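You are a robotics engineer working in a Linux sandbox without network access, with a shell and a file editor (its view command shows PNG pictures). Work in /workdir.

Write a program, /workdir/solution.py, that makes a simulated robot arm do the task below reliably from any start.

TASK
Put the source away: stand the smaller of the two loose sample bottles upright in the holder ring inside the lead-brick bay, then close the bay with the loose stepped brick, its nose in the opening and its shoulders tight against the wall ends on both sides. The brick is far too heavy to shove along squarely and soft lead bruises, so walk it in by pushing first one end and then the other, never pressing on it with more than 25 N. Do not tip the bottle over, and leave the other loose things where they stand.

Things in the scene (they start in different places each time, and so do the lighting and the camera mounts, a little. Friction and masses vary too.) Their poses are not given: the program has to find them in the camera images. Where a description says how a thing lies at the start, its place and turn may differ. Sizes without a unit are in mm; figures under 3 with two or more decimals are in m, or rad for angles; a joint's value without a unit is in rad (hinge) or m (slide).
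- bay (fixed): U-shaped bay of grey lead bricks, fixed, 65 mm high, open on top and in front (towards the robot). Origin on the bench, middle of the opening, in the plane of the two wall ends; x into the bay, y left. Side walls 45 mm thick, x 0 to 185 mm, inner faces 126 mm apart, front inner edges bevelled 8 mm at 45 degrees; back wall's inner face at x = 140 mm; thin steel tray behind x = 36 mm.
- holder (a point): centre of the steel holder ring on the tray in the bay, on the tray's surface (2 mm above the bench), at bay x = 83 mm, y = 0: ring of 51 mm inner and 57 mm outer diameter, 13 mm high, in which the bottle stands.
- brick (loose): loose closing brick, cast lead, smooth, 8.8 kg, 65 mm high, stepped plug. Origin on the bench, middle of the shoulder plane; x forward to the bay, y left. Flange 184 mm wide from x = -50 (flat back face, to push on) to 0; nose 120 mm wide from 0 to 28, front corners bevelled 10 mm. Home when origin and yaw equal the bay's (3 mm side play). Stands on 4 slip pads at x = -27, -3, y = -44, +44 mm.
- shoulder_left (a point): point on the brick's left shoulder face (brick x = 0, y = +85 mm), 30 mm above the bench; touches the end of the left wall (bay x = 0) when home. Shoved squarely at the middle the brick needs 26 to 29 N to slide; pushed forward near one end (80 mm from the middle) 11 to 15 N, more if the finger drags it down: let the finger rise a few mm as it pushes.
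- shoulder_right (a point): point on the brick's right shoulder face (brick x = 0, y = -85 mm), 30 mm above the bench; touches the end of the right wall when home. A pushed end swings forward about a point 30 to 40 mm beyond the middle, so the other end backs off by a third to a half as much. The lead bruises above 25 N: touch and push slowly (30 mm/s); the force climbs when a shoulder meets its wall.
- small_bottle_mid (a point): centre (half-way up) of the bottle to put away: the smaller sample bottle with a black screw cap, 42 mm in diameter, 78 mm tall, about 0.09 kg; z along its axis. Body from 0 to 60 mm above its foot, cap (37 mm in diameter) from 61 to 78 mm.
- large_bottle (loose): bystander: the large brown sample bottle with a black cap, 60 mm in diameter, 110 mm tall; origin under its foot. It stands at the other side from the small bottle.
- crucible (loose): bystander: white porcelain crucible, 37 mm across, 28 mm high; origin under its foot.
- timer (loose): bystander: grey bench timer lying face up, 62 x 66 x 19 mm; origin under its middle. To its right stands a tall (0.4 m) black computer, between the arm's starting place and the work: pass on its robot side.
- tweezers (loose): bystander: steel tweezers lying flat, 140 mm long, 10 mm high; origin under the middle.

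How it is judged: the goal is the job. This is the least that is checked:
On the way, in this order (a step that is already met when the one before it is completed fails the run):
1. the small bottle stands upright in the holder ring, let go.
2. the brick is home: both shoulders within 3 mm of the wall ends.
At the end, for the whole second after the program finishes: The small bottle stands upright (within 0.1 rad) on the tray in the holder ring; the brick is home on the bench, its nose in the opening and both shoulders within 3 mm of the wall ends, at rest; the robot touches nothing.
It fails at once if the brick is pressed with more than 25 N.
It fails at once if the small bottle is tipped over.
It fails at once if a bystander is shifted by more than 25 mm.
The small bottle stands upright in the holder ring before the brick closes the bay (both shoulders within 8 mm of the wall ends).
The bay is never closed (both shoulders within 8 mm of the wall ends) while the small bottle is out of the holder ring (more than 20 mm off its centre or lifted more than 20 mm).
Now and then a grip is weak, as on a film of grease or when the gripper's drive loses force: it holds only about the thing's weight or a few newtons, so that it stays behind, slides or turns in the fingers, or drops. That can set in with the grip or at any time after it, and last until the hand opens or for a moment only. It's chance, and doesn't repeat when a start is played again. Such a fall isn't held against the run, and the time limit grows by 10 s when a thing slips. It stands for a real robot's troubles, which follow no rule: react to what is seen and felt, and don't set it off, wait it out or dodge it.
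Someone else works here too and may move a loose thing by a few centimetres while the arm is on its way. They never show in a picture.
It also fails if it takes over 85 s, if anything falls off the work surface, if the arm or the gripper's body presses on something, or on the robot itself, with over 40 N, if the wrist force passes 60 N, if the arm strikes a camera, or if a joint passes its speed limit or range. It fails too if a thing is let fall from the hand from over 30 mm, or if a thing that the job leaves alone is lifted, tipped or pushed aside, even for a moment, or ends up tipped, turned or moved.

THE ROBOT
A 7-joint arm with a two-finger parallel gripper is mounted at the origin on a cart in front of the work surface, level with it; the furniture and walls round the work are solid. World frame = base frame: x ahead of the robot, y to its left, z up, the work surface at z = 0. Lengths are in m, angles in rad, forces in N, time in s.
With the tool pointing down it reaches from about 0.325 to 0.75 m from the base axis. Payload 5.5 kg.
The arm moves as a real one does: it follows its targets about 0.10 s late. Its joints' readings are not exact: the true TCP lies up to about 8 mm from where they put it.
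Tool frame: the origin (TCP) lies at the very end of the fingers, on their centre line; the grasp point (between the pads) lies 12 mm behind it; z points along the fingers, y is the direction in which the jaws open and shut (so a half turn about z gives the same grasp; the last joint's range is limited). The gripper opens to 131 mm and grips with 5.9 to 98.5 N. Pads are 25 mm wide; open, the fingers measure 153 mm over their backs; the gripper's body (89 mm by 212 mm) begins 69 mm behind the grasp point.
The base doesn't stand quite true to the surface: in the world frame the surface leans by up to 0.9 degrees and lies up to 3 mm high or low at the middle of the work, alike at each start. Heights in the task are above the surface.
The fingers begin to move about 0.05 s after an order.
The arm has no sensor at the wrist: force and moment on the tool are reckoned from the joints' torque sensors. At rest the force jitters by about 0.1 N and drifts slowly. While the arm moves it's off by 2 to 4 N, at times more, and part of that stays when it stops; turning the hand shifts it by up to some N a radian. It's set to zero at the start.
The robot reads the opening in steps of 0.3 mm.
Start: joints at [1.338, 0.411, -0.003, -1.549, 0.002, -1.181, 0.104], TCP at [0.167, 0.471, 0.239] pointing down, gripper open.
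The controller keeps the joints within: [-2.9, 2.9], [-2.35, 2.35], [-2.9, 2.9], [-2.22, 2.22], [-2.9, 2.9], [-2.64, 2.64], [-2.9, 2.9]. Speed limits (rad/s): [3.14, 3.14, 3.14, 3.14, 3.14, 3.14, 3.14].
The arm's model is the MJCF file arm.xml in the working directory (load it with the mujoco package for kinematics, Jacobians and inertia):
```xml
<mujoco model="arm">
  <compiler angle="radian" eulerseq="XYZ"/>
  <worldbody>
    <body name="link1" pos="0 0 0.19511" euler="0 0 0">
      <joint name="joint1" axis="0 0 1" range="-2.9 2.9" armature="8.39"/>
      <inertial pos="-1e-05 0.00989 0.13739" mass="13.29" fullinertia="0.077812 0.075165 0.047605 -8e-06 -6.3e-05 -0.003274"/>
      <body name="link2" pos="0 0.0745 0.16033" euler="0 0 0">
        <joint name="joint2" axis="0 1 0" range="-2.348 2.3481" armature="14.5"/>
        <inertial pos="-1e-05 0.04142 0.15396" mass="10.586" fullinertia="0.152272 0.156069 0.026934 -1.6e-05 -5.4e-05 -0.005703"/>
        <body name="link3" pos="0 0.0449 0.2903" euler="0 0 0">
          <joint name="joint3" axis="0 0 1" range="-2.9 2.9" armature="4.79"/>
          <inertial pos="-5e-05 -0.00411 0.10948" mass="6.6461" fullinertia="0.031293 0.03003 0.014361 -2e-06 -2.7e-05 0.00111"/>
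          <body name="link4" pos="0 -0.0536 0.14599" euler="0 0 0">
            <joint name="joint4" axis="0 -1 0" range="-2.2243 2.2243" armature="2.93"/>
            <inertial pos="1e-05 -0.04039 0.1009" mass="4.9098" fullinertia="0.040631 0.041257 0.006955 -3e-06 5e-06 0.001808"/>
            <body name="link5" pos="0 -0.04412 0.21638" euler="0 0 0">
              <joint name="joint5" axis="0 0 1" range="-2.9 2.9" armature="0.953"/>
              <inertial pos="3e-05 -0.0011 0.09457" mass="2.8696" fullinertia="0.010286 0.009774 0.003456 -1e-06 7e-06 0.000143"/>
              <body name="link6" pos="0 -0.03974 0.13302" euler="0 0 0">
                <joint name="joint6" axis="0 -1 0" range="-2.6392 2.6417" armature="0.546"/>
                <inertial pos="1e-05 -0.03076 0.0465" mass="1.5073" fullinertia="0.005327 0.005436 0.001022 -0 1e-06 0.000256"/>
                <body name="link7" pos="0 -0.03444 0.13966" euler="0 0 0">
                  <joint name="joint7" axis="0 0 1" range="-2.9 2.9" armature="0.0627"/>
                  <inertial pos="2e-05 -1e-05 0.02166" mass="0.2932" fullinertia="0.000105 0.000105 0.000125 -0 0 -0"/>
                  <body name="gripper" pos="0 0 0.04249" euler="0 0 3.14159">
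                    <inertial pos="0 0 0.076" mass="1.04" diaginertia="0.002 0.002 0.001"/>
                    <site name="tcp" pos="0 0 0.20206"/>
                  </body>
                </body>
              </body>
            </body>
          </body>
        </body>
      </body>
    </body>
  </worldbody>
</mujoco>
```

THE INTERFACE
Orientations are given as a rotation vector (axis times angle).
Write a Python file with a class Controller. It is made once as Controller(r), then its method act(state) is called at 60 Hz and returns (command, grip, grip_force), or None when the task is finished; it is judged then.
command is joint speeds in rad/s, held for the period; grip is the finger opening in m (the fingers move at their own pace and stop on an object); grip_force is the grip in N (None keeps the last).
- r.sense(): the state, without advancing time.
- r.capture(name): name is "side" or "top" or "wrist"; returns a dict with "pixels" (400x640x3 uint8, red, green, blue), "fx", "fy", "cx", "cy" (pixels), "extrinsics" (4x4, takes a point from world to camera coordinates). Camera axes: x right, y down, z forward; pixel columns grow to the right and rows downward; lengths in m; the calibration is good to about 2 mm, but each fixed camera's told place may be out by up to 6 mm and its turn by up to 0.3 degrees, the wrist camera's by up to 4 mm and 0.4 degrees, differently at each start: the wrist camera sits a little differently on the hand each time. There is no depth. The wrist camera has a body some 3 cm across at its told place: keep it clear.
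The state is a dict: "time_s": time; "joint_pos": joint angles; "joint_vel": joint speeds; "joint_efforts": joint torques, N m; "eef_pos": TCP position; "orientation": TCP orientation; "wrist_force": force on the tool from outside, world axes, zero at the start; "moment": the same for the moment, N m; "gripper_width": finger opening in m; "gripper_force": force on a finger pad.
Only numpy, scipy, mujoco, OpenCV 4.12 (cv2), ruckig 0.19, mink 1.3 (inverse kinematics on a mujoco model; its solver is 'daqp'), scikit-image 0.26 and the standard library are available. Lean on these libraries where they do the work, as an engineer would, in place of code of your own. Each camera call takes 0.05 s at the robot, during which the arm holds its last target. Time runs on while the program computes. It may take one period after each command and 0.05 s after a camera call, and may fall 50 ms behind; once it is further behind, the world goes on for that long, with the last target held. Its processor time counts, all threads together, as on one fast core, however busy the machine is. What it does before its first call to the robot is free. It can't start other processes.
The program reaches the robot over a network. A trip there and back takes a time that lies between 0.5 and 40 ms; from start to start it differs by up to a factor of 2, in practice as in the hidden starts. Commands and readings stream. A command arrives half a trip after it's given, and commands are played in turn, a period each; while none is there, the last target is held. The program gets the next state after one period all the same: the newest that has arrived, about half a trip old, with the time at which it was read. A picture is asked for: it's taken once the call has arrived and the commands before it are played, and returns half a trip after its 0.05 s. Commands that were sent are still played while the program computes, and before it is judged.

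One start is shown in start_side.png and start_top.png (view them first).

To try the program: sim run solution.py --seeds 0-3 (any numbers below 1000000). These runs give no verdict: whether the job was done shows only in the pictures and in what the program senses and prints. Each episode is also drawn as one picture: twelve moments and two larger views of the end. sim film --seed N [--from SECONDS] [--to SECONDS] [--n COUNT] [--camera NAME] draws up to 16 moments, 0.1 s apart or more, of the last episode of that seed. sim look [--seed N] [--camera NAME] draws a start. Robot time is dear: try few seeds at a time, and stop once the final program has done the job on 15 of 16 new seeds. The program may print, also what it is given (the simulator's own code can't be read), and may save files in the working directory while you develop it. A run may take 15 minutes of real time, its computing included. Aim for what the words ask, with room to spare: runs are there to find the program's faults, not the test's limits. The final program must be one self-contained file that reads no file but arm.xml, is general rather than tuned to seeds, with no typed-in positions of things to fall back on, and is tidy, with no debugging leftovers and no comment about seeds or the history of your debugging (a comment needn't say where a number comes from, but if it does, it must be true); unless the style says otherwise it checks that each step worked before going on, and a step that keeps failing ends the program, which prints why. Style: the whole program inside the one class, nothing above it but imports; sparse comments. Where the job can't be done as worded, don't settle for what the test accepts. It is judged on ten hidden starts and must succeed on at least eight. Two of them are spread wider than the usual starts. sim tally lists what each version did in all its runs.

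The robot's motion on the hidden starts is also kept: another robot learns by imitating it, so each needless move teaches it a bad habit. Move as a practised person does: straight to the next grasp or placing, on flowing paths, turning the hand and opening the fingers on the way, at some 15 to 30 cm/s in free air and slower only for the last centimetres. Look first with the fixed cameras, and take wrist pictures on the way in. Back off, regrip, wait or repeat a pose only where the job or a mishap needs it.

View /workdir/start_side.png

View /workdir/start_top.png

```bash
cd /workdir; ls -la; cat arm.xml | head -5; sim --help; sim run --help; sim look --help; sim film --help; nproc; python -V
```

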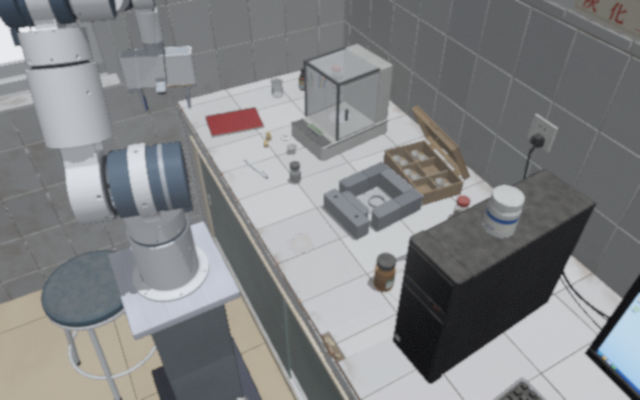

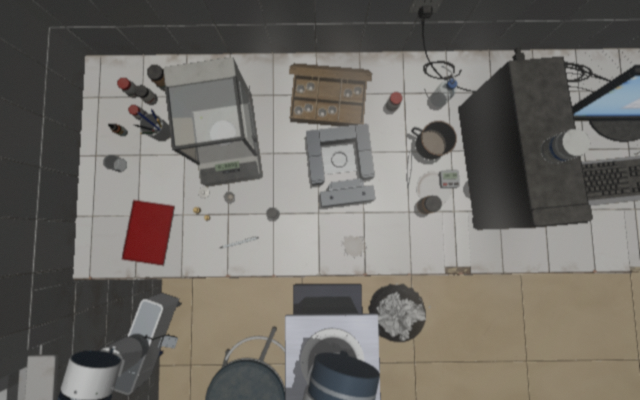

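```text
total 632
drwxr-xr-x  3 agent agent   4096 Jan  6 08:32 .
drwxr-xr-x 23 root  root    4096 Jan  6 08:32 ..
-rw-r--r--  1 agent agent   2440 Jan  1  1970 arm.xml
drwxr-xr-x  2 agent agent   4096 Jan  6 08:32 pics
-rw-r--r--  1 agent agent 327580 Jan  1  1970 start_side.png
-rw-r--r--  1 agent agent 302183 Jan  1  1970 start_top.png
<mujoco model="arm">
  <compiler angle="radian" eulerseq="XYZ"/>
  <worldbody>
    <body name="link1" pos="0 0 0.19511" euler="0 0 0">
      <joint name="joint1" axis="0 0 1" range="-2.9 2.9" armature="8.39"/>
usage: sim [-h] {run,look,film,tally} ...

positional arguments:
  {run,look,film,tally}

options:
  -h, --help            show this help message and exit
usage: sim run [-h] [--seeds SEEDS] [--film] program

positional arguments:
  program

options:
  -h, --help     show this help message and exit
  --seeds SEEDS
  --film
usage: sim look [-h] [--seed SEED] [--camera CAMERA]

options:
  -h, --help       show this help message and exit
  --seed SEED
  --camera CAMERA
usage: sim film [-h] [--seed SEED] [--from START] [--to STOP] [--n N]
                [--camera CAMERA]

options:
  -h, --help       show this help message and exit
  --seed SEED
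  --from START
  --to STOP
  --n N
  --camera CAMERA
4
Python 3.13.15
```

```bash
cd /workdir; mkdir -p d; cat > probe.py <<'E'
import numpy as np, pickle, time, os, glob
class Controller:
    def __init__(s,r):
        s.r=r
        st=r.sense()
        caps={n:r.capture(n) for n in ('top','side','wrist')}
        k=len(glob.glob('d/s*.pkl'))
        pickle.dump((st,caps),open(f'd/s{k}_{os.getpid()}.pkl','wb'))
        np.set_printoptions(precision=4,suppress=True)
        print(st)
        for n,c in caps.items():
            print(n,{k:v for k,v in c.items() if k!='pixels'}, np.linalg.inv(c['extrinsics'])[:3,3])
        print([a for a in dir(r) if a[0]!='_'])
    def act(s,st): return None
E
sim run probe.py --seeds 0-1; ls d pics
```

```bash
cd /workdir; sim look --seed 2; sim look --seed 3 --camera wrist; ls pics
```

```text
seed 0: ran (1.57 s)
  peaks (forces smoothed over 0.04 s; joint_speed as a share of its limit): {'wrist_N': 0.66, 'joint_speed': 0.0}
  printed:
    {'time_s': 0.0, 'joint_pos': array([ 1.3376,  0.4184, -0.002 , -1.5559,  0.0028, -1.1811,  0.1039]), 'joint_vel': array([-0.0037,  0.0002, -0.0032,  0.0001,  0.0005,  0.0012,  0.0002]), 'joint_efforts': array([  0.3563, -58.0478,  -5.0275,  21.7088,  -1.8777,  -0.1036,
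             0.0486]), 'eef_pos': array([0.165 , 0.4674, 0.2327]), 'orientation': array([ 2.5589,  1.809 , -0.018 ]), 'wrist_force': array([0., 0., 0.]), 'moment': array([-0.0022, -0.0014, -0.0033]), 'gripper_force': 0.0, 'gripper_width': 0.13104}
    top {'fx': 395.54198131251627, 'fy': 395.54198131251627, 'cx': 317.47389800546136, 'cy': 190.99244862674314, 'extrinsics': array([[ 0.0027, -1.    , -0.0087,  0.0419],
           [-0.9952, -0.0018, -0.0982,  0.5738],
           [ 0.0982,  0.0089, -0.9951,  1.3149],
           [ 0.    ,  0.    ,  0.    ,  1.    ]])} [0.4418 0.0312 1.3652]
    side {'fx': 517.1764068063533, 'fy': 517.1764068063533, 'cx': 333.8545686728543, 'cy': 191.62512928028073, 'extrinsics': array([[ 0.854 , -0.5199, -0.0193, -0.4609],
           [-0.354 , -0.5536, -0.7538,  0.2466],
           [ 0.3812,  0.6506, -0.6568,  1.5072],
           [ 0.    ,  0.    ,  0.    ,  1.    ]])} [-0.0936 -1.0836  1.167 ]
    wrist {'fx': 320.0864903453012, 'fy': 320.0864903453012, 'cx': 322.9309515341684, 'cy': 200.903842323085, 'extrinsics': array([[ 0.9425, -0.3342, -0.0005, -0.0068],
           [-0.3245, -0.9154,  0.2383,  0.4502],
           [-0.0801, -0.2245, -0.9712,  0.5371],
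           [ 0.    ,  0.    ,  0.    ,  1.    ]])} [0.1955 0.5304 0.4143]
    ['MotionError', 'capture', 'sense']
seed 1: ran (1.57 s)
  peaks (forces smoothed over 0.04 s; joint_speed as a share of its limit): {'wrist_N': 0.66, 'joint_speed': 0.0}
  printed:
    {'time_s': 0.0, 'joint_pos': array([ 1.3376,  0.4184, -0.002 , -1.5559,  0.0028, -1.181 ,  0.1039]), 'joint_vel': array([-0.0034,  0.0008, -0.0002,  0.0015,  0.0007, -0.    ,  0.0007]), 'joint_efforts': array([  0.3634, -57.995 ,  -5.0021,  21.7716,  -1.8307,  -0.0834,
             0.0478]), 'eef_pos': array([0.165 , 0.4674, 0.2327]), 'orientation': array([ 2.5589,  1.809 , -0.018 ]), 'wrist_force': array([0., 0., 0.]), 'moment': array([ 0.0032, -0.0074,  0.0022]), 'gripper_force': 0.0, 'gripper_width': 0.13104}
    top {'fx': 395.54198131251627, 'fy': 395.54198131251627, 'cx': 317.47389800546136, 'cy': 190.99244862674314, 'extrinsics': array([[-0.0193, -0.9998, -0.0053,  0.0363],
           [-0.9971,  0.0196, -0.0736,  0.54  ],
           [ 0.0737,  0.0038, -0.9973,  1.3243],
           [ 0.    ,  0.    ,  0.    ,  1.    ]])} [0.4416 0.0206 1.3606]
    side {'fx': 517.1764068063533, 'fy': 517.1764068063533, 'cx': 333.8545686728543, 'cy': 191.62512928028073, 'extrinsics': array([[ 0.8608, -0.5089, -0.0083, -0.4736],
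           [-0.3494, -0.5789, -0.7368,  0.2259],
           [ 0.3702,  0.6371, -0.6761,  1.5203],
           [ 0.    ,  0.    ,  0.    ,  1.    ]])} [-0.0762 -1.0789  1.1903]
    wrist {'fx': 320.0864903453012, 'fy': 320.0864903453012, 'cx': 322.9309515341684, 'cy': 200.903842323085, 'extrinsics': array([[ 0.9425, -0.3342, -0.0005, -0.0068],
           [-0.3245, -0.9154,  0.2383,  0.4502],
           [-0.0801, -0.2245, -0.9712,  0.5371],
           [ 0.    ,  0.    ,  0.    ,  1.    ]])} [0.1955 0.5304 0.4143]
    ['MotionError', 'capture', 'sense']
2 run
d:
s0_907.pkl
s1_908.pkl

pics:
```

```text
picture: /workdir/pics/look_1.png
picture: /workdir/pics/look_2.png
look_1.png
look_2.png
```

View /workdir/pics/look_1.png

View /workdir/pics/look_2.png

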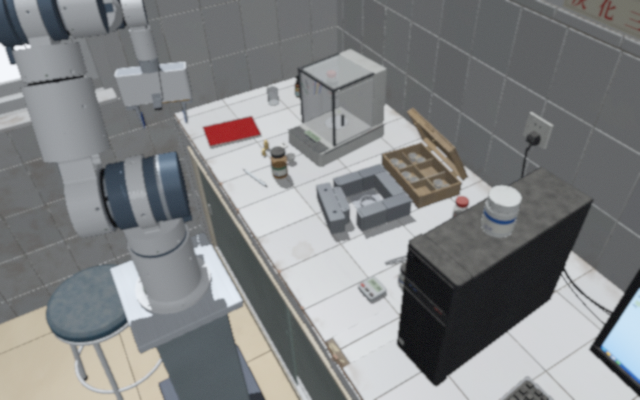

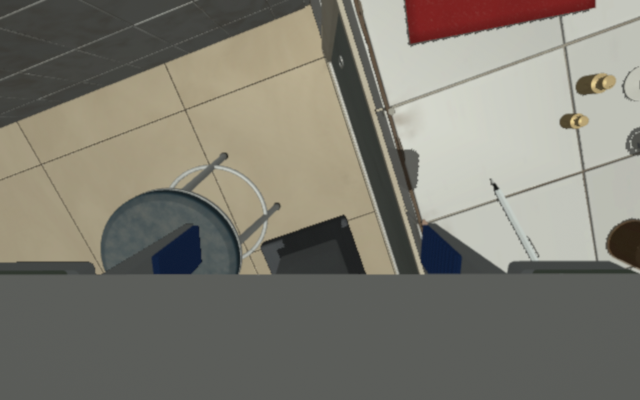

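```bash
cd /workdir; sed -i '/print/d;/for n,c in caps/d' probe.py; sim run probe.py --seeds 2-11 | grep -c ran; ls d; cat > mont.py <<'E'
import pickle,glob,cv2,numpy as np
fs=sorted(glob.glob('d/s*.pkl'),key=lambda f:int(f.split('_')[1][:-4]))
print(fs)
ims=[]
for i,f in enumerate(fs):
    st,c=pickle.load(open(f,'rb'))
    pickle.dump((st,c),open(f'd/start{i}.pk','wb'))
    ims.append(cv2.resize(c['top']['pixels'][90:280,180:500,::-1],None,fx=2,fy=2,interpolation=cv2.INTER_CUBIC))
cv2.imwrite('pics/m.png',np.vstack([np.hstack(ims[i:i+3]) for i in range(0,12,3)]))
E
python mont.py
```

View /workdir/pics/m.png

```text
10
s0_907.pkl
s10_1054.pkl
s11_1057.pkl
s1_908.pkl
s2_988.pkl
s3_990.pkl
s4_993.pkl
s5_994.pkl
s6_1022.pkl
s7_1025.pkl
s8_1041.pkl
s9_1038.pkl
['d/s0_907.pkl', 'd/s1_908.pkl', 'd/s2_988.pkl', 'd/s3_990.pkl', 'd/s4_993.pkl', 'd/s5_994.pkl', 'd/s6_1022.pkl', 'd/s7_1025.pkl', 'd/s9_1038.pkl', 'd/s8_1041.pkl', 'd/s10_1054.pkl', 'd/s11_1057.pkl']
```

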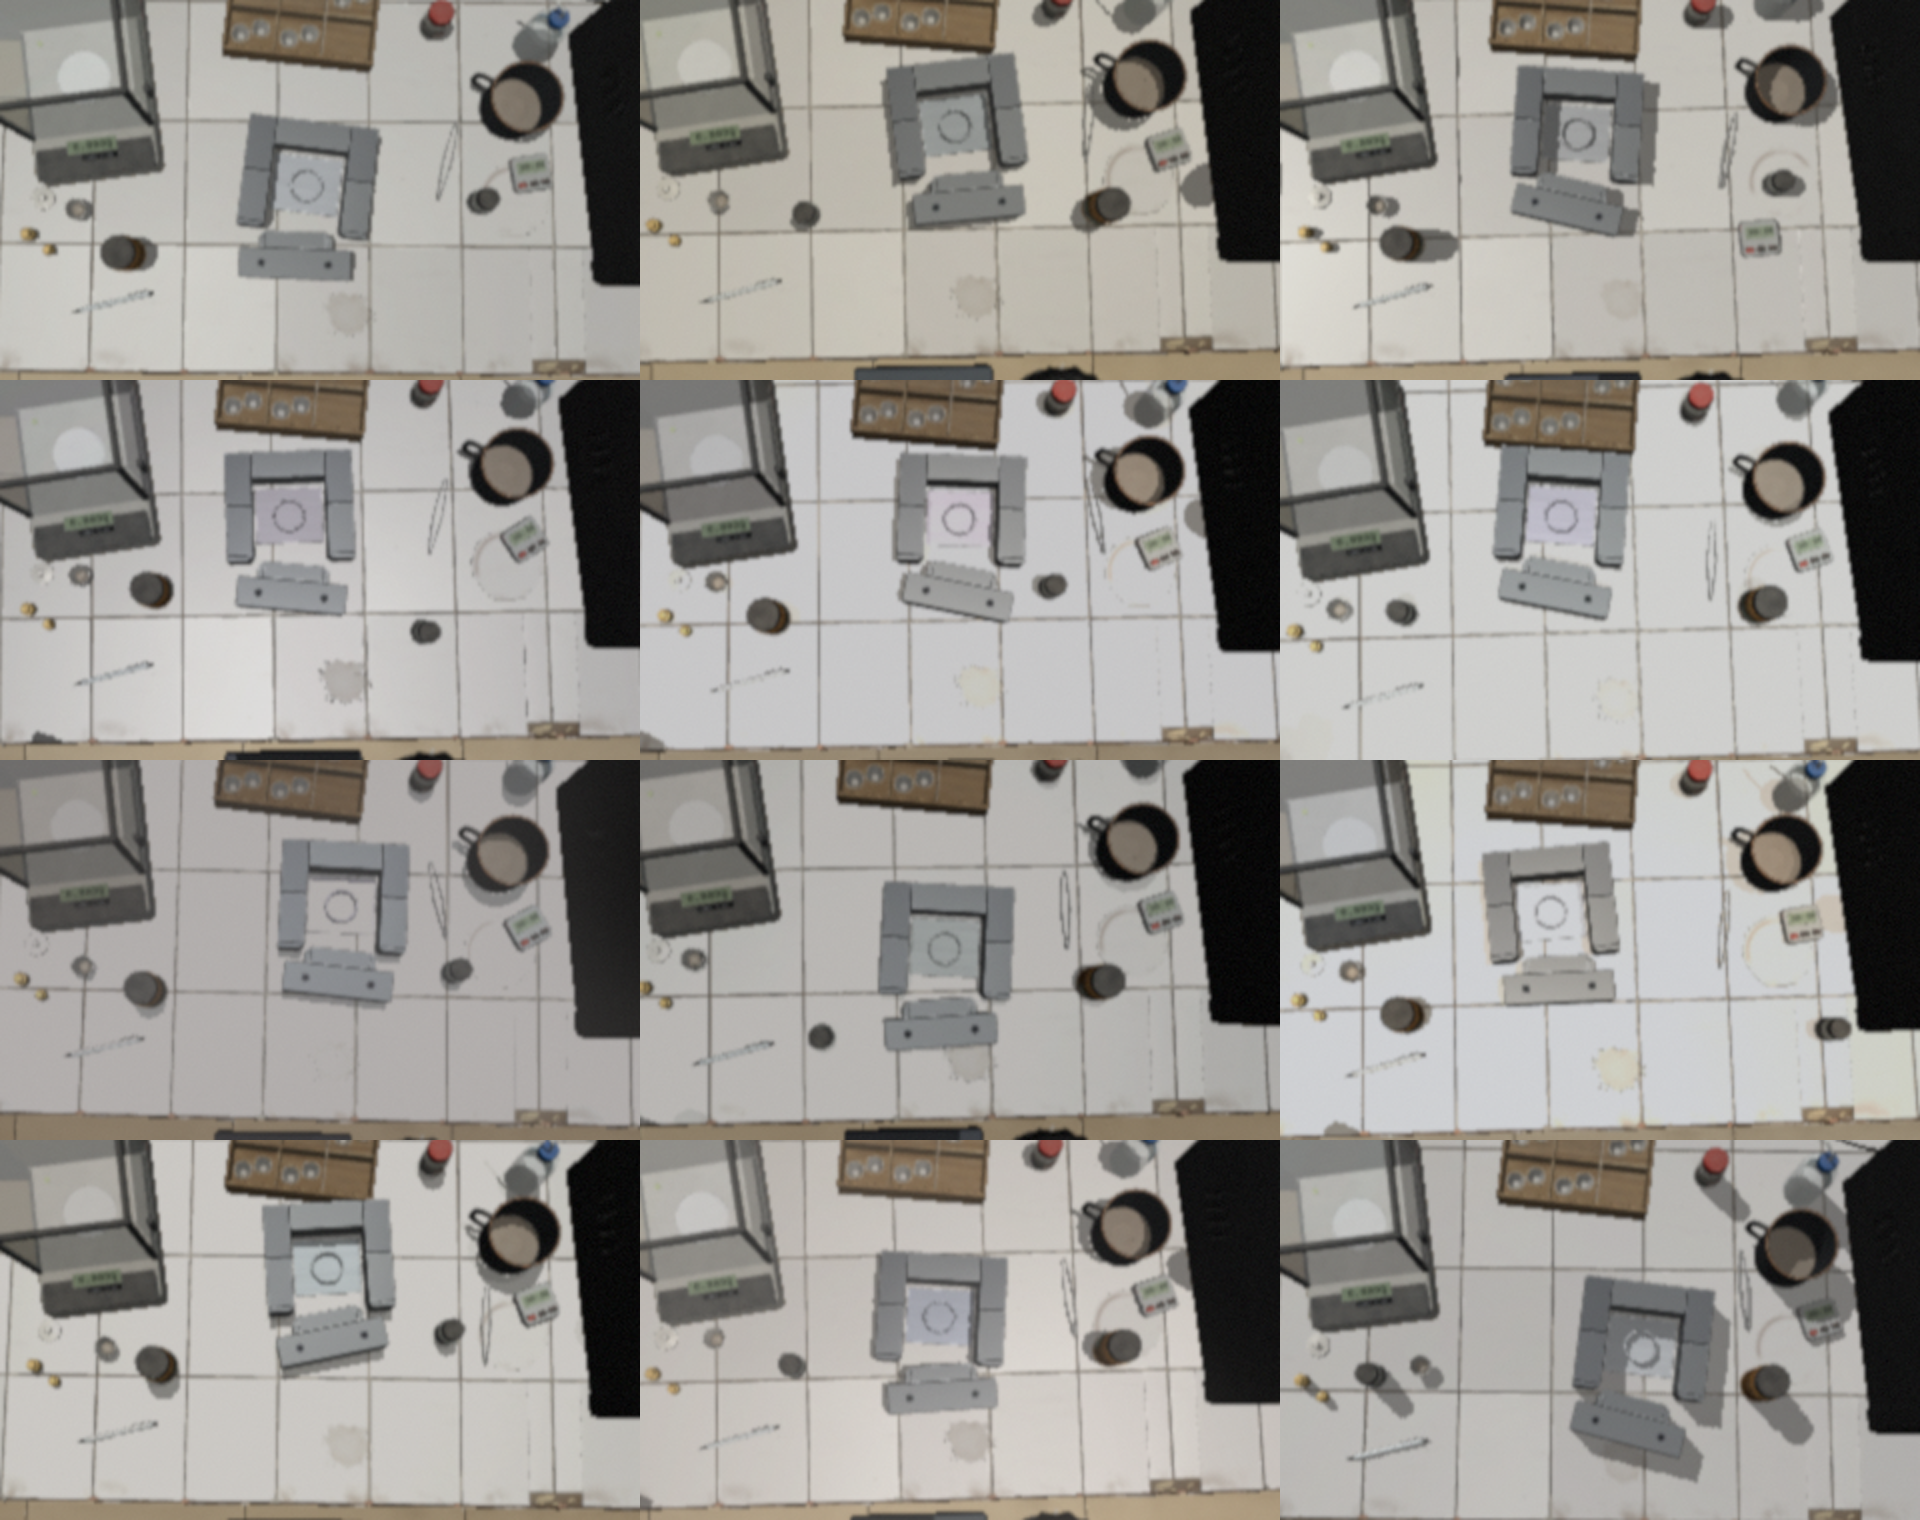

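```bash
cd /workdir; cat > rect.py <<'E'
import pickle,cv2,numpy as np,mujoco
from scipy.spatial.transform import Rotation as R
np.set_printoptions(precision=4,suppress=True)
def rect(c,z,x0=.2,x1=.95,y0=-.6,y1=.6,s=.00075):
    X,Y=np.meshgrid(np.arange(x1,x0,-s),np.arange(y1,y0,-s),indexing='ij')
    P=np.stack([X,Y,X*0+z,X*0+1],-1)@c['extrinsics'].T
    im=cv2.remap(c['pixels'][...,::-1].copy(),(P[...,0]/P[...,2]*c['fx']+c['cx']).astype('f4'),(P[...,1]/P[...,2]*c['fy']+c['cy']).astype('f4'),cv2.INTER_CUBIC)
    for x in np.arange(.2,1,.1):
        for y in np.arange(-.5,.6,.1):
            p=(int((y1-y)/s),int((x1-x)/s)); cv2.circle(im,p,2,(0,0,255),-1); cv2.putText(im,f'{x:.1f},{y:.1f}',p,0,.35,(0,0,255))
    return im
if __name__=='__main__':
    st,c=pickle.load(open('d/start8.pk','rb'))
    cv2.imwrite('pics/m.png',rect(c['top'],0))
    cv2.imwrite('pics/m2.png',cv2.resize(c['side']['pixels'][30:400,200:640,::-1],None,fx=3,fy=3,interpolation=cv2.INTER_CUBIC))
    m=mujoco.MjModel.from_xml_path('arm.xml');d=mujoco.MjData(m);d.qpos[:]=st['joint_pos'];mujoco.mj_forward(m,d)
    T=np.eye(4);T[:3,:3]=d.site_xmat[0].reshape(3,3);T[:3,3]=d.site_xpos[0];print(T,st['eef_pos'],R.from_rotvec(st['orientation']).as_matrix())
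    print(np.linalg.inv(T)@np.linalg.inv(c['wrist']['extrinsics']));print(d.xpos)
E
python rect.py
```

View /workdir/pics/m.png

View /workdir/pics/m2.png

```text
[[ 0.3335  0.9427 -0.0049  0.165 ]
 [ 0.9426 -0.3335 -0.013   0.4674]
 [-0.0138 -0.0003 -0.9999  0.2327]
 [ 0.      0.      0.      1.    ]] [0.165  0.4674 0.2327] [[ 0.3335  0.9427 -0.0049]
 [ 0.9426 -0.3335 -0.013 ]
 [-0.0138 -0.0003 -0.9999]]
[[-0.0007 -0.9744 -0.2249  0.067 ]
 [ 1.     -0.0007 -0.0004  0.0077]
 [ 0.0002 -0.2249  0.9744 -0.1826]
 [ 0.      0.      0.      1.    ]]
[[ 0.      0.      0.    ]
 [ 0.      0.      0.1951]
 [-0.0725  0.0172  0.3554]
 [-0.0889  0.1423  0.6207]
 [-0.0231  0.1876  0.7541]
 [ 0.0662  0.3708  0.6692]
 [ 0.1334  0.4805  0.6169]
 [ 0.1662  0.4706  0.4772]
 [ 0.166   0.4701  0.4347]]
```

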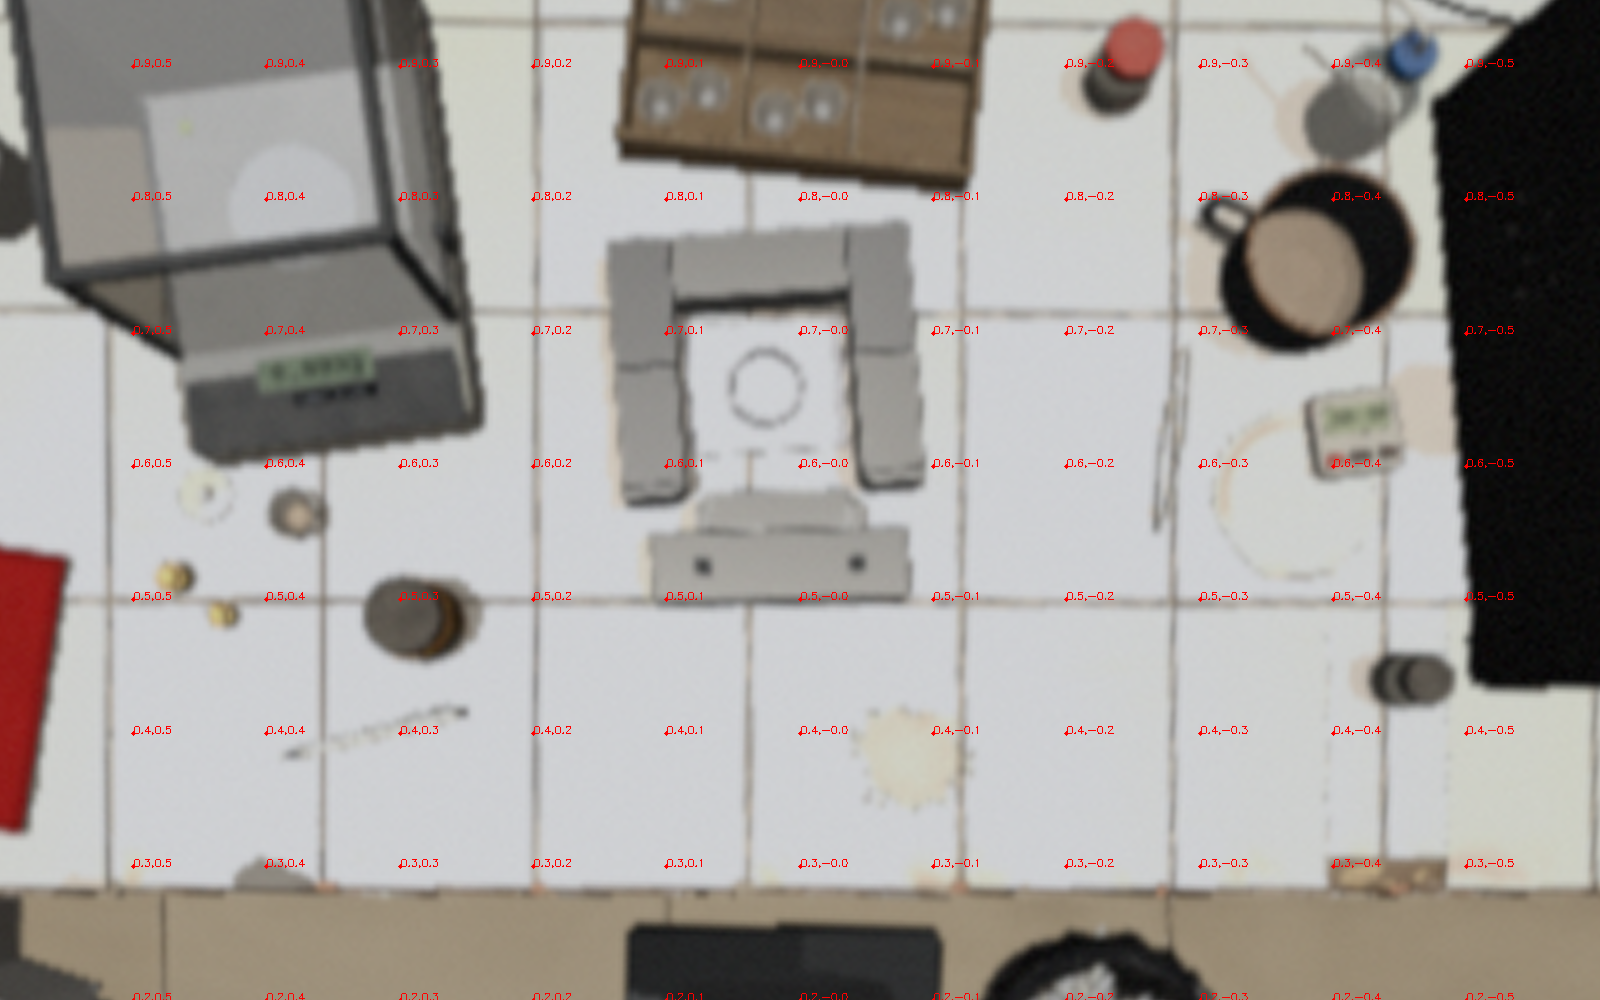

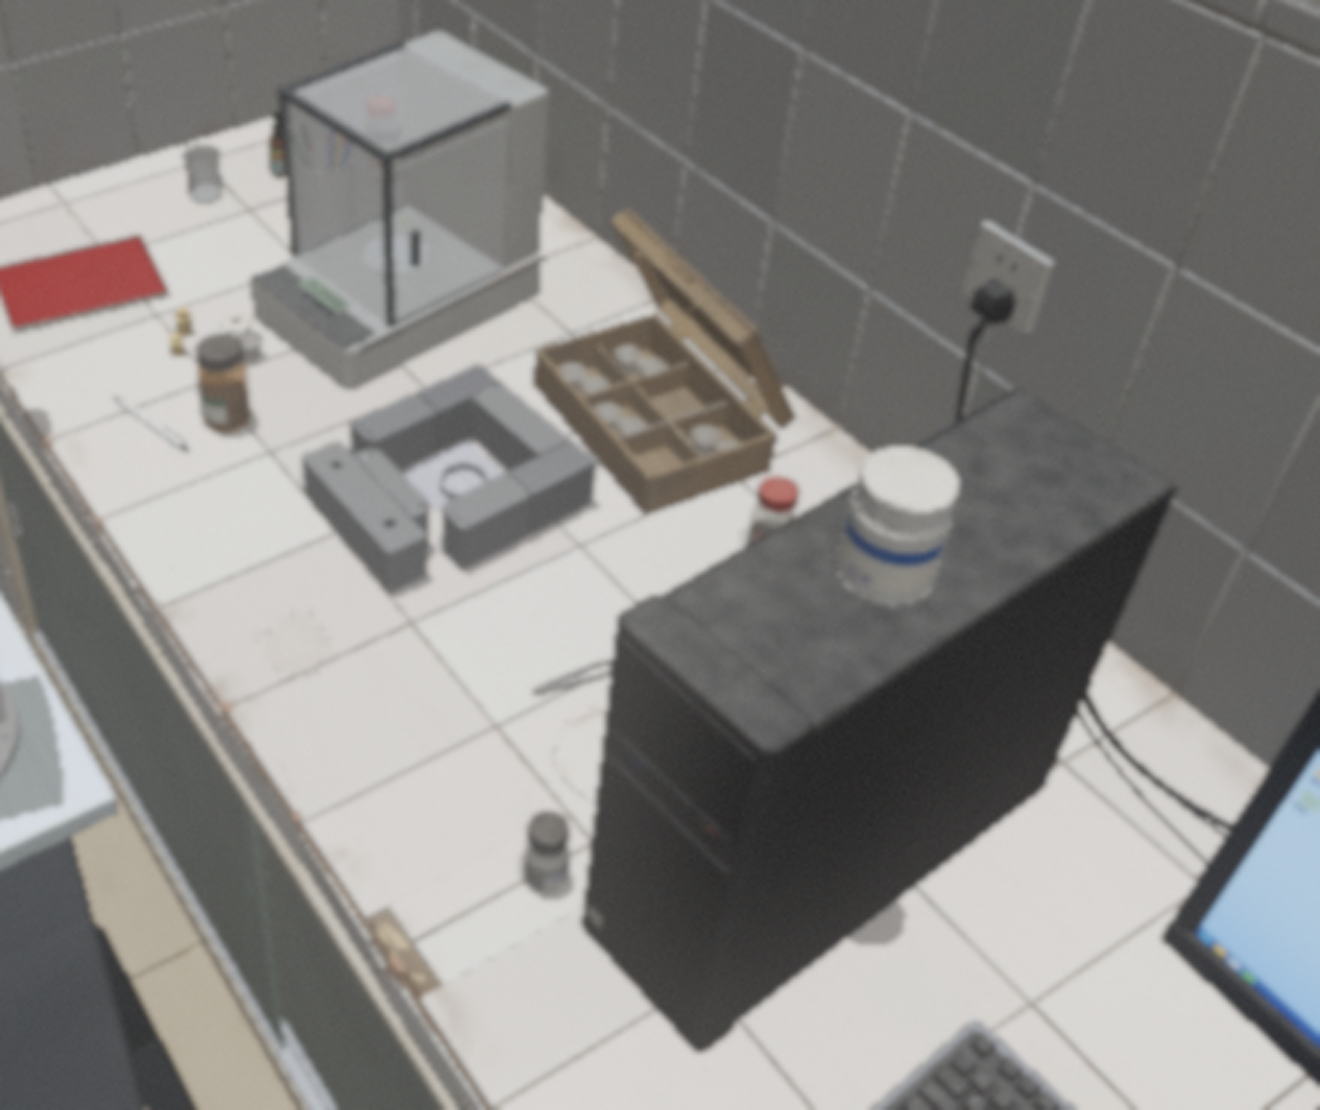

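```bash
cd /workdir; cat > coarse.py <<'E'
import pickle,cv2,numpy as np,time
def proj(c,P):
    Q=P@c['extrinsics'][:3,:3].T+c['extrinsics'][:3,3]
    return Q[...,:2]/Q[...,2:]*[c['fx'],c['fy']]+[c['cx'],c['cy']]
def plan(c,z,lo,hi,s):
    X,Y=np.meshgrid(np.arange(lo[0],hi[0],s),np.arange(lo[1],hi[1],s),indexing='ij')
    uv=proj(c,np.stack([X,Y,X*0+z],-1)).astype('f4')
    return cv2.remap(cv2.cvtColor(c['pixels'],cv2.COLOR_RGB2GRAY).astype('f4'),uv,None,cv2.INTER_LINEAR,borderMode=cv2.BORDER_REPLICATE)
BAY=np.array([[0,71],[8,63],[140,63],[140,-63],[8,-63],[0,-71],[0,-108],[185,-108],[185,108],[0,108]])/1e3
BRICK=np.array([[-50,92],[0,92],[0,60],[18,60],[28,50],[28,-50],[18,-60],[0,-60],[0,-92],[-50,-92]])/1e3
def rot(a): return np.array([[np.cos(a),-np.sin(a)],[np.sin(a),np.cos(a)]])
def search(c,poly,lo,hi,yaws,s=.003):
    im=plan(c,.065,lo,hi,s); im=np.log(np.clip(im/np.percentile(im,75),.5,1)); best=(-9,)
    for a in yaws:
        p=poly@rot(a).T; o=p.min(0)-.015; n=((p.max(0)+.015-o)/s).astype(int)
        t=np.zeros(n,'u1'); cv2.fillPoly(t,[np.round((p-o)[:,::-1]/s*16).astype('i4')],255,cv2.LINE_AA,4)
        t=t.astype('f4')/255; t=t-cv2.GaussianBlur(t,(0,0),2.5)
        sc=cv2.matchTemplate(im,-t/np.abs(t).sum(),cv2.TM_CCORR)
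        i=np.unravel_index(sc.argmax(),sc.shape)
        if sc[i]>best[0]: best=(sc[i],*(lo+np.array(i)*s-o),a)
    return np.array(best)
if __name__=='__main__':
  np.set_printoptions(precision=3,suppress=True)
  for i in range(12):
    st,c=pickle.load(open(f'd/start{i}.pk','rb'));t=time.time()
    b=search(c['top'],BAY,np.array([.35,-.4]),np.array([.95,.4]),np.arange(-.5,.51,.05))
    k=search(c['top'],BRICK,b[1:3]-[.22,.2],b[1:3]+[.08,.2],b[3]+np.arange(-.5,.51,.04))
    print(i,b,k,rot(-b[3])@(k[1:3]-b[1:3]),k[3]-b[3],time.time()-t)
E
python coarse.py
```

```text
0 [ 0.134  0.517 -0.001 -0.1  ] [ 0.118  0.495  0.008 -0.08 ] [-0.023  0.006] 0.019999999999999796 0.05180859565734863
1 [ 0.121  0.583 -0.05   0.1  ] [ 0.149  0.552 -0.056  0.12 ] [-0.031 -0.004] 0.019999999999999796 0.03719449043273926
2 [ 0.11   0.592 -0.001 -0.1  ] [ 0.134  0.559 -0.017 -0.28 ] [-0.031 -0.019] -0.18000000000000016 0.03742575645446777
3 [0.14  0.583 0.002 0.05 ] [ 0.114  0.551  0.001 -0.13 ] [-0.032  0.001] -0.18000000000000016 0.03681683540344238
4 [ 0.127  0.586 -0.043 -0.05 ] [ 0.117  0.556 -0.045 -0.23 ] [-0.03  -0.004] -0.18000000000000016 0.03591489791870117
5 [ 0.1    0.598  0.017 -0.1  ] [ 0.131  0.577  0.017 -0.24 ] [-0.02  -0.002] -0.14000000000000018 0.036728620529174805
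6 [ 0.101  0.565 -0.085 -0.05 ] [ 0.083  0.54  -0.085 -0.07 ] [-0.026 -0.002] -0.02000000000000024 0.03569674491882324
7 [ 0.133  0.487 -0.037 -0.05 ] [ 0.108  0.46  -0.029  0.05 ] [-0.028  0.007] 0.09999999999999964 0.03634953498840332
8 [0.123 0.568 0.02  0.05 ] [0.107 0.542 0.015 0.03 ] [-0.026 -0.003] -0.02000000000000024 0.036797523498535156
9 [ 0.102  0.592 -0.046  0.05 ] [ 0.094  0.571 -0.043  0.23 ] [-0.021  0.004] 0.17999999999999972 0.03658342361450195
10 [ 0.124  0.514 -0.022 -0.1  ] [ 0.1    0.488 -0.026  0.04 ] [-0.025 -0.007] 0.13999999999999968 0.03560185432434082
11 [ 0.107  0.484 -0.103 -0.1  ] [ 0.099  0.421 -0.119 -0.28 ] [-0.061 -0.022] -0.18000000000000016 0.036499738693237305
```

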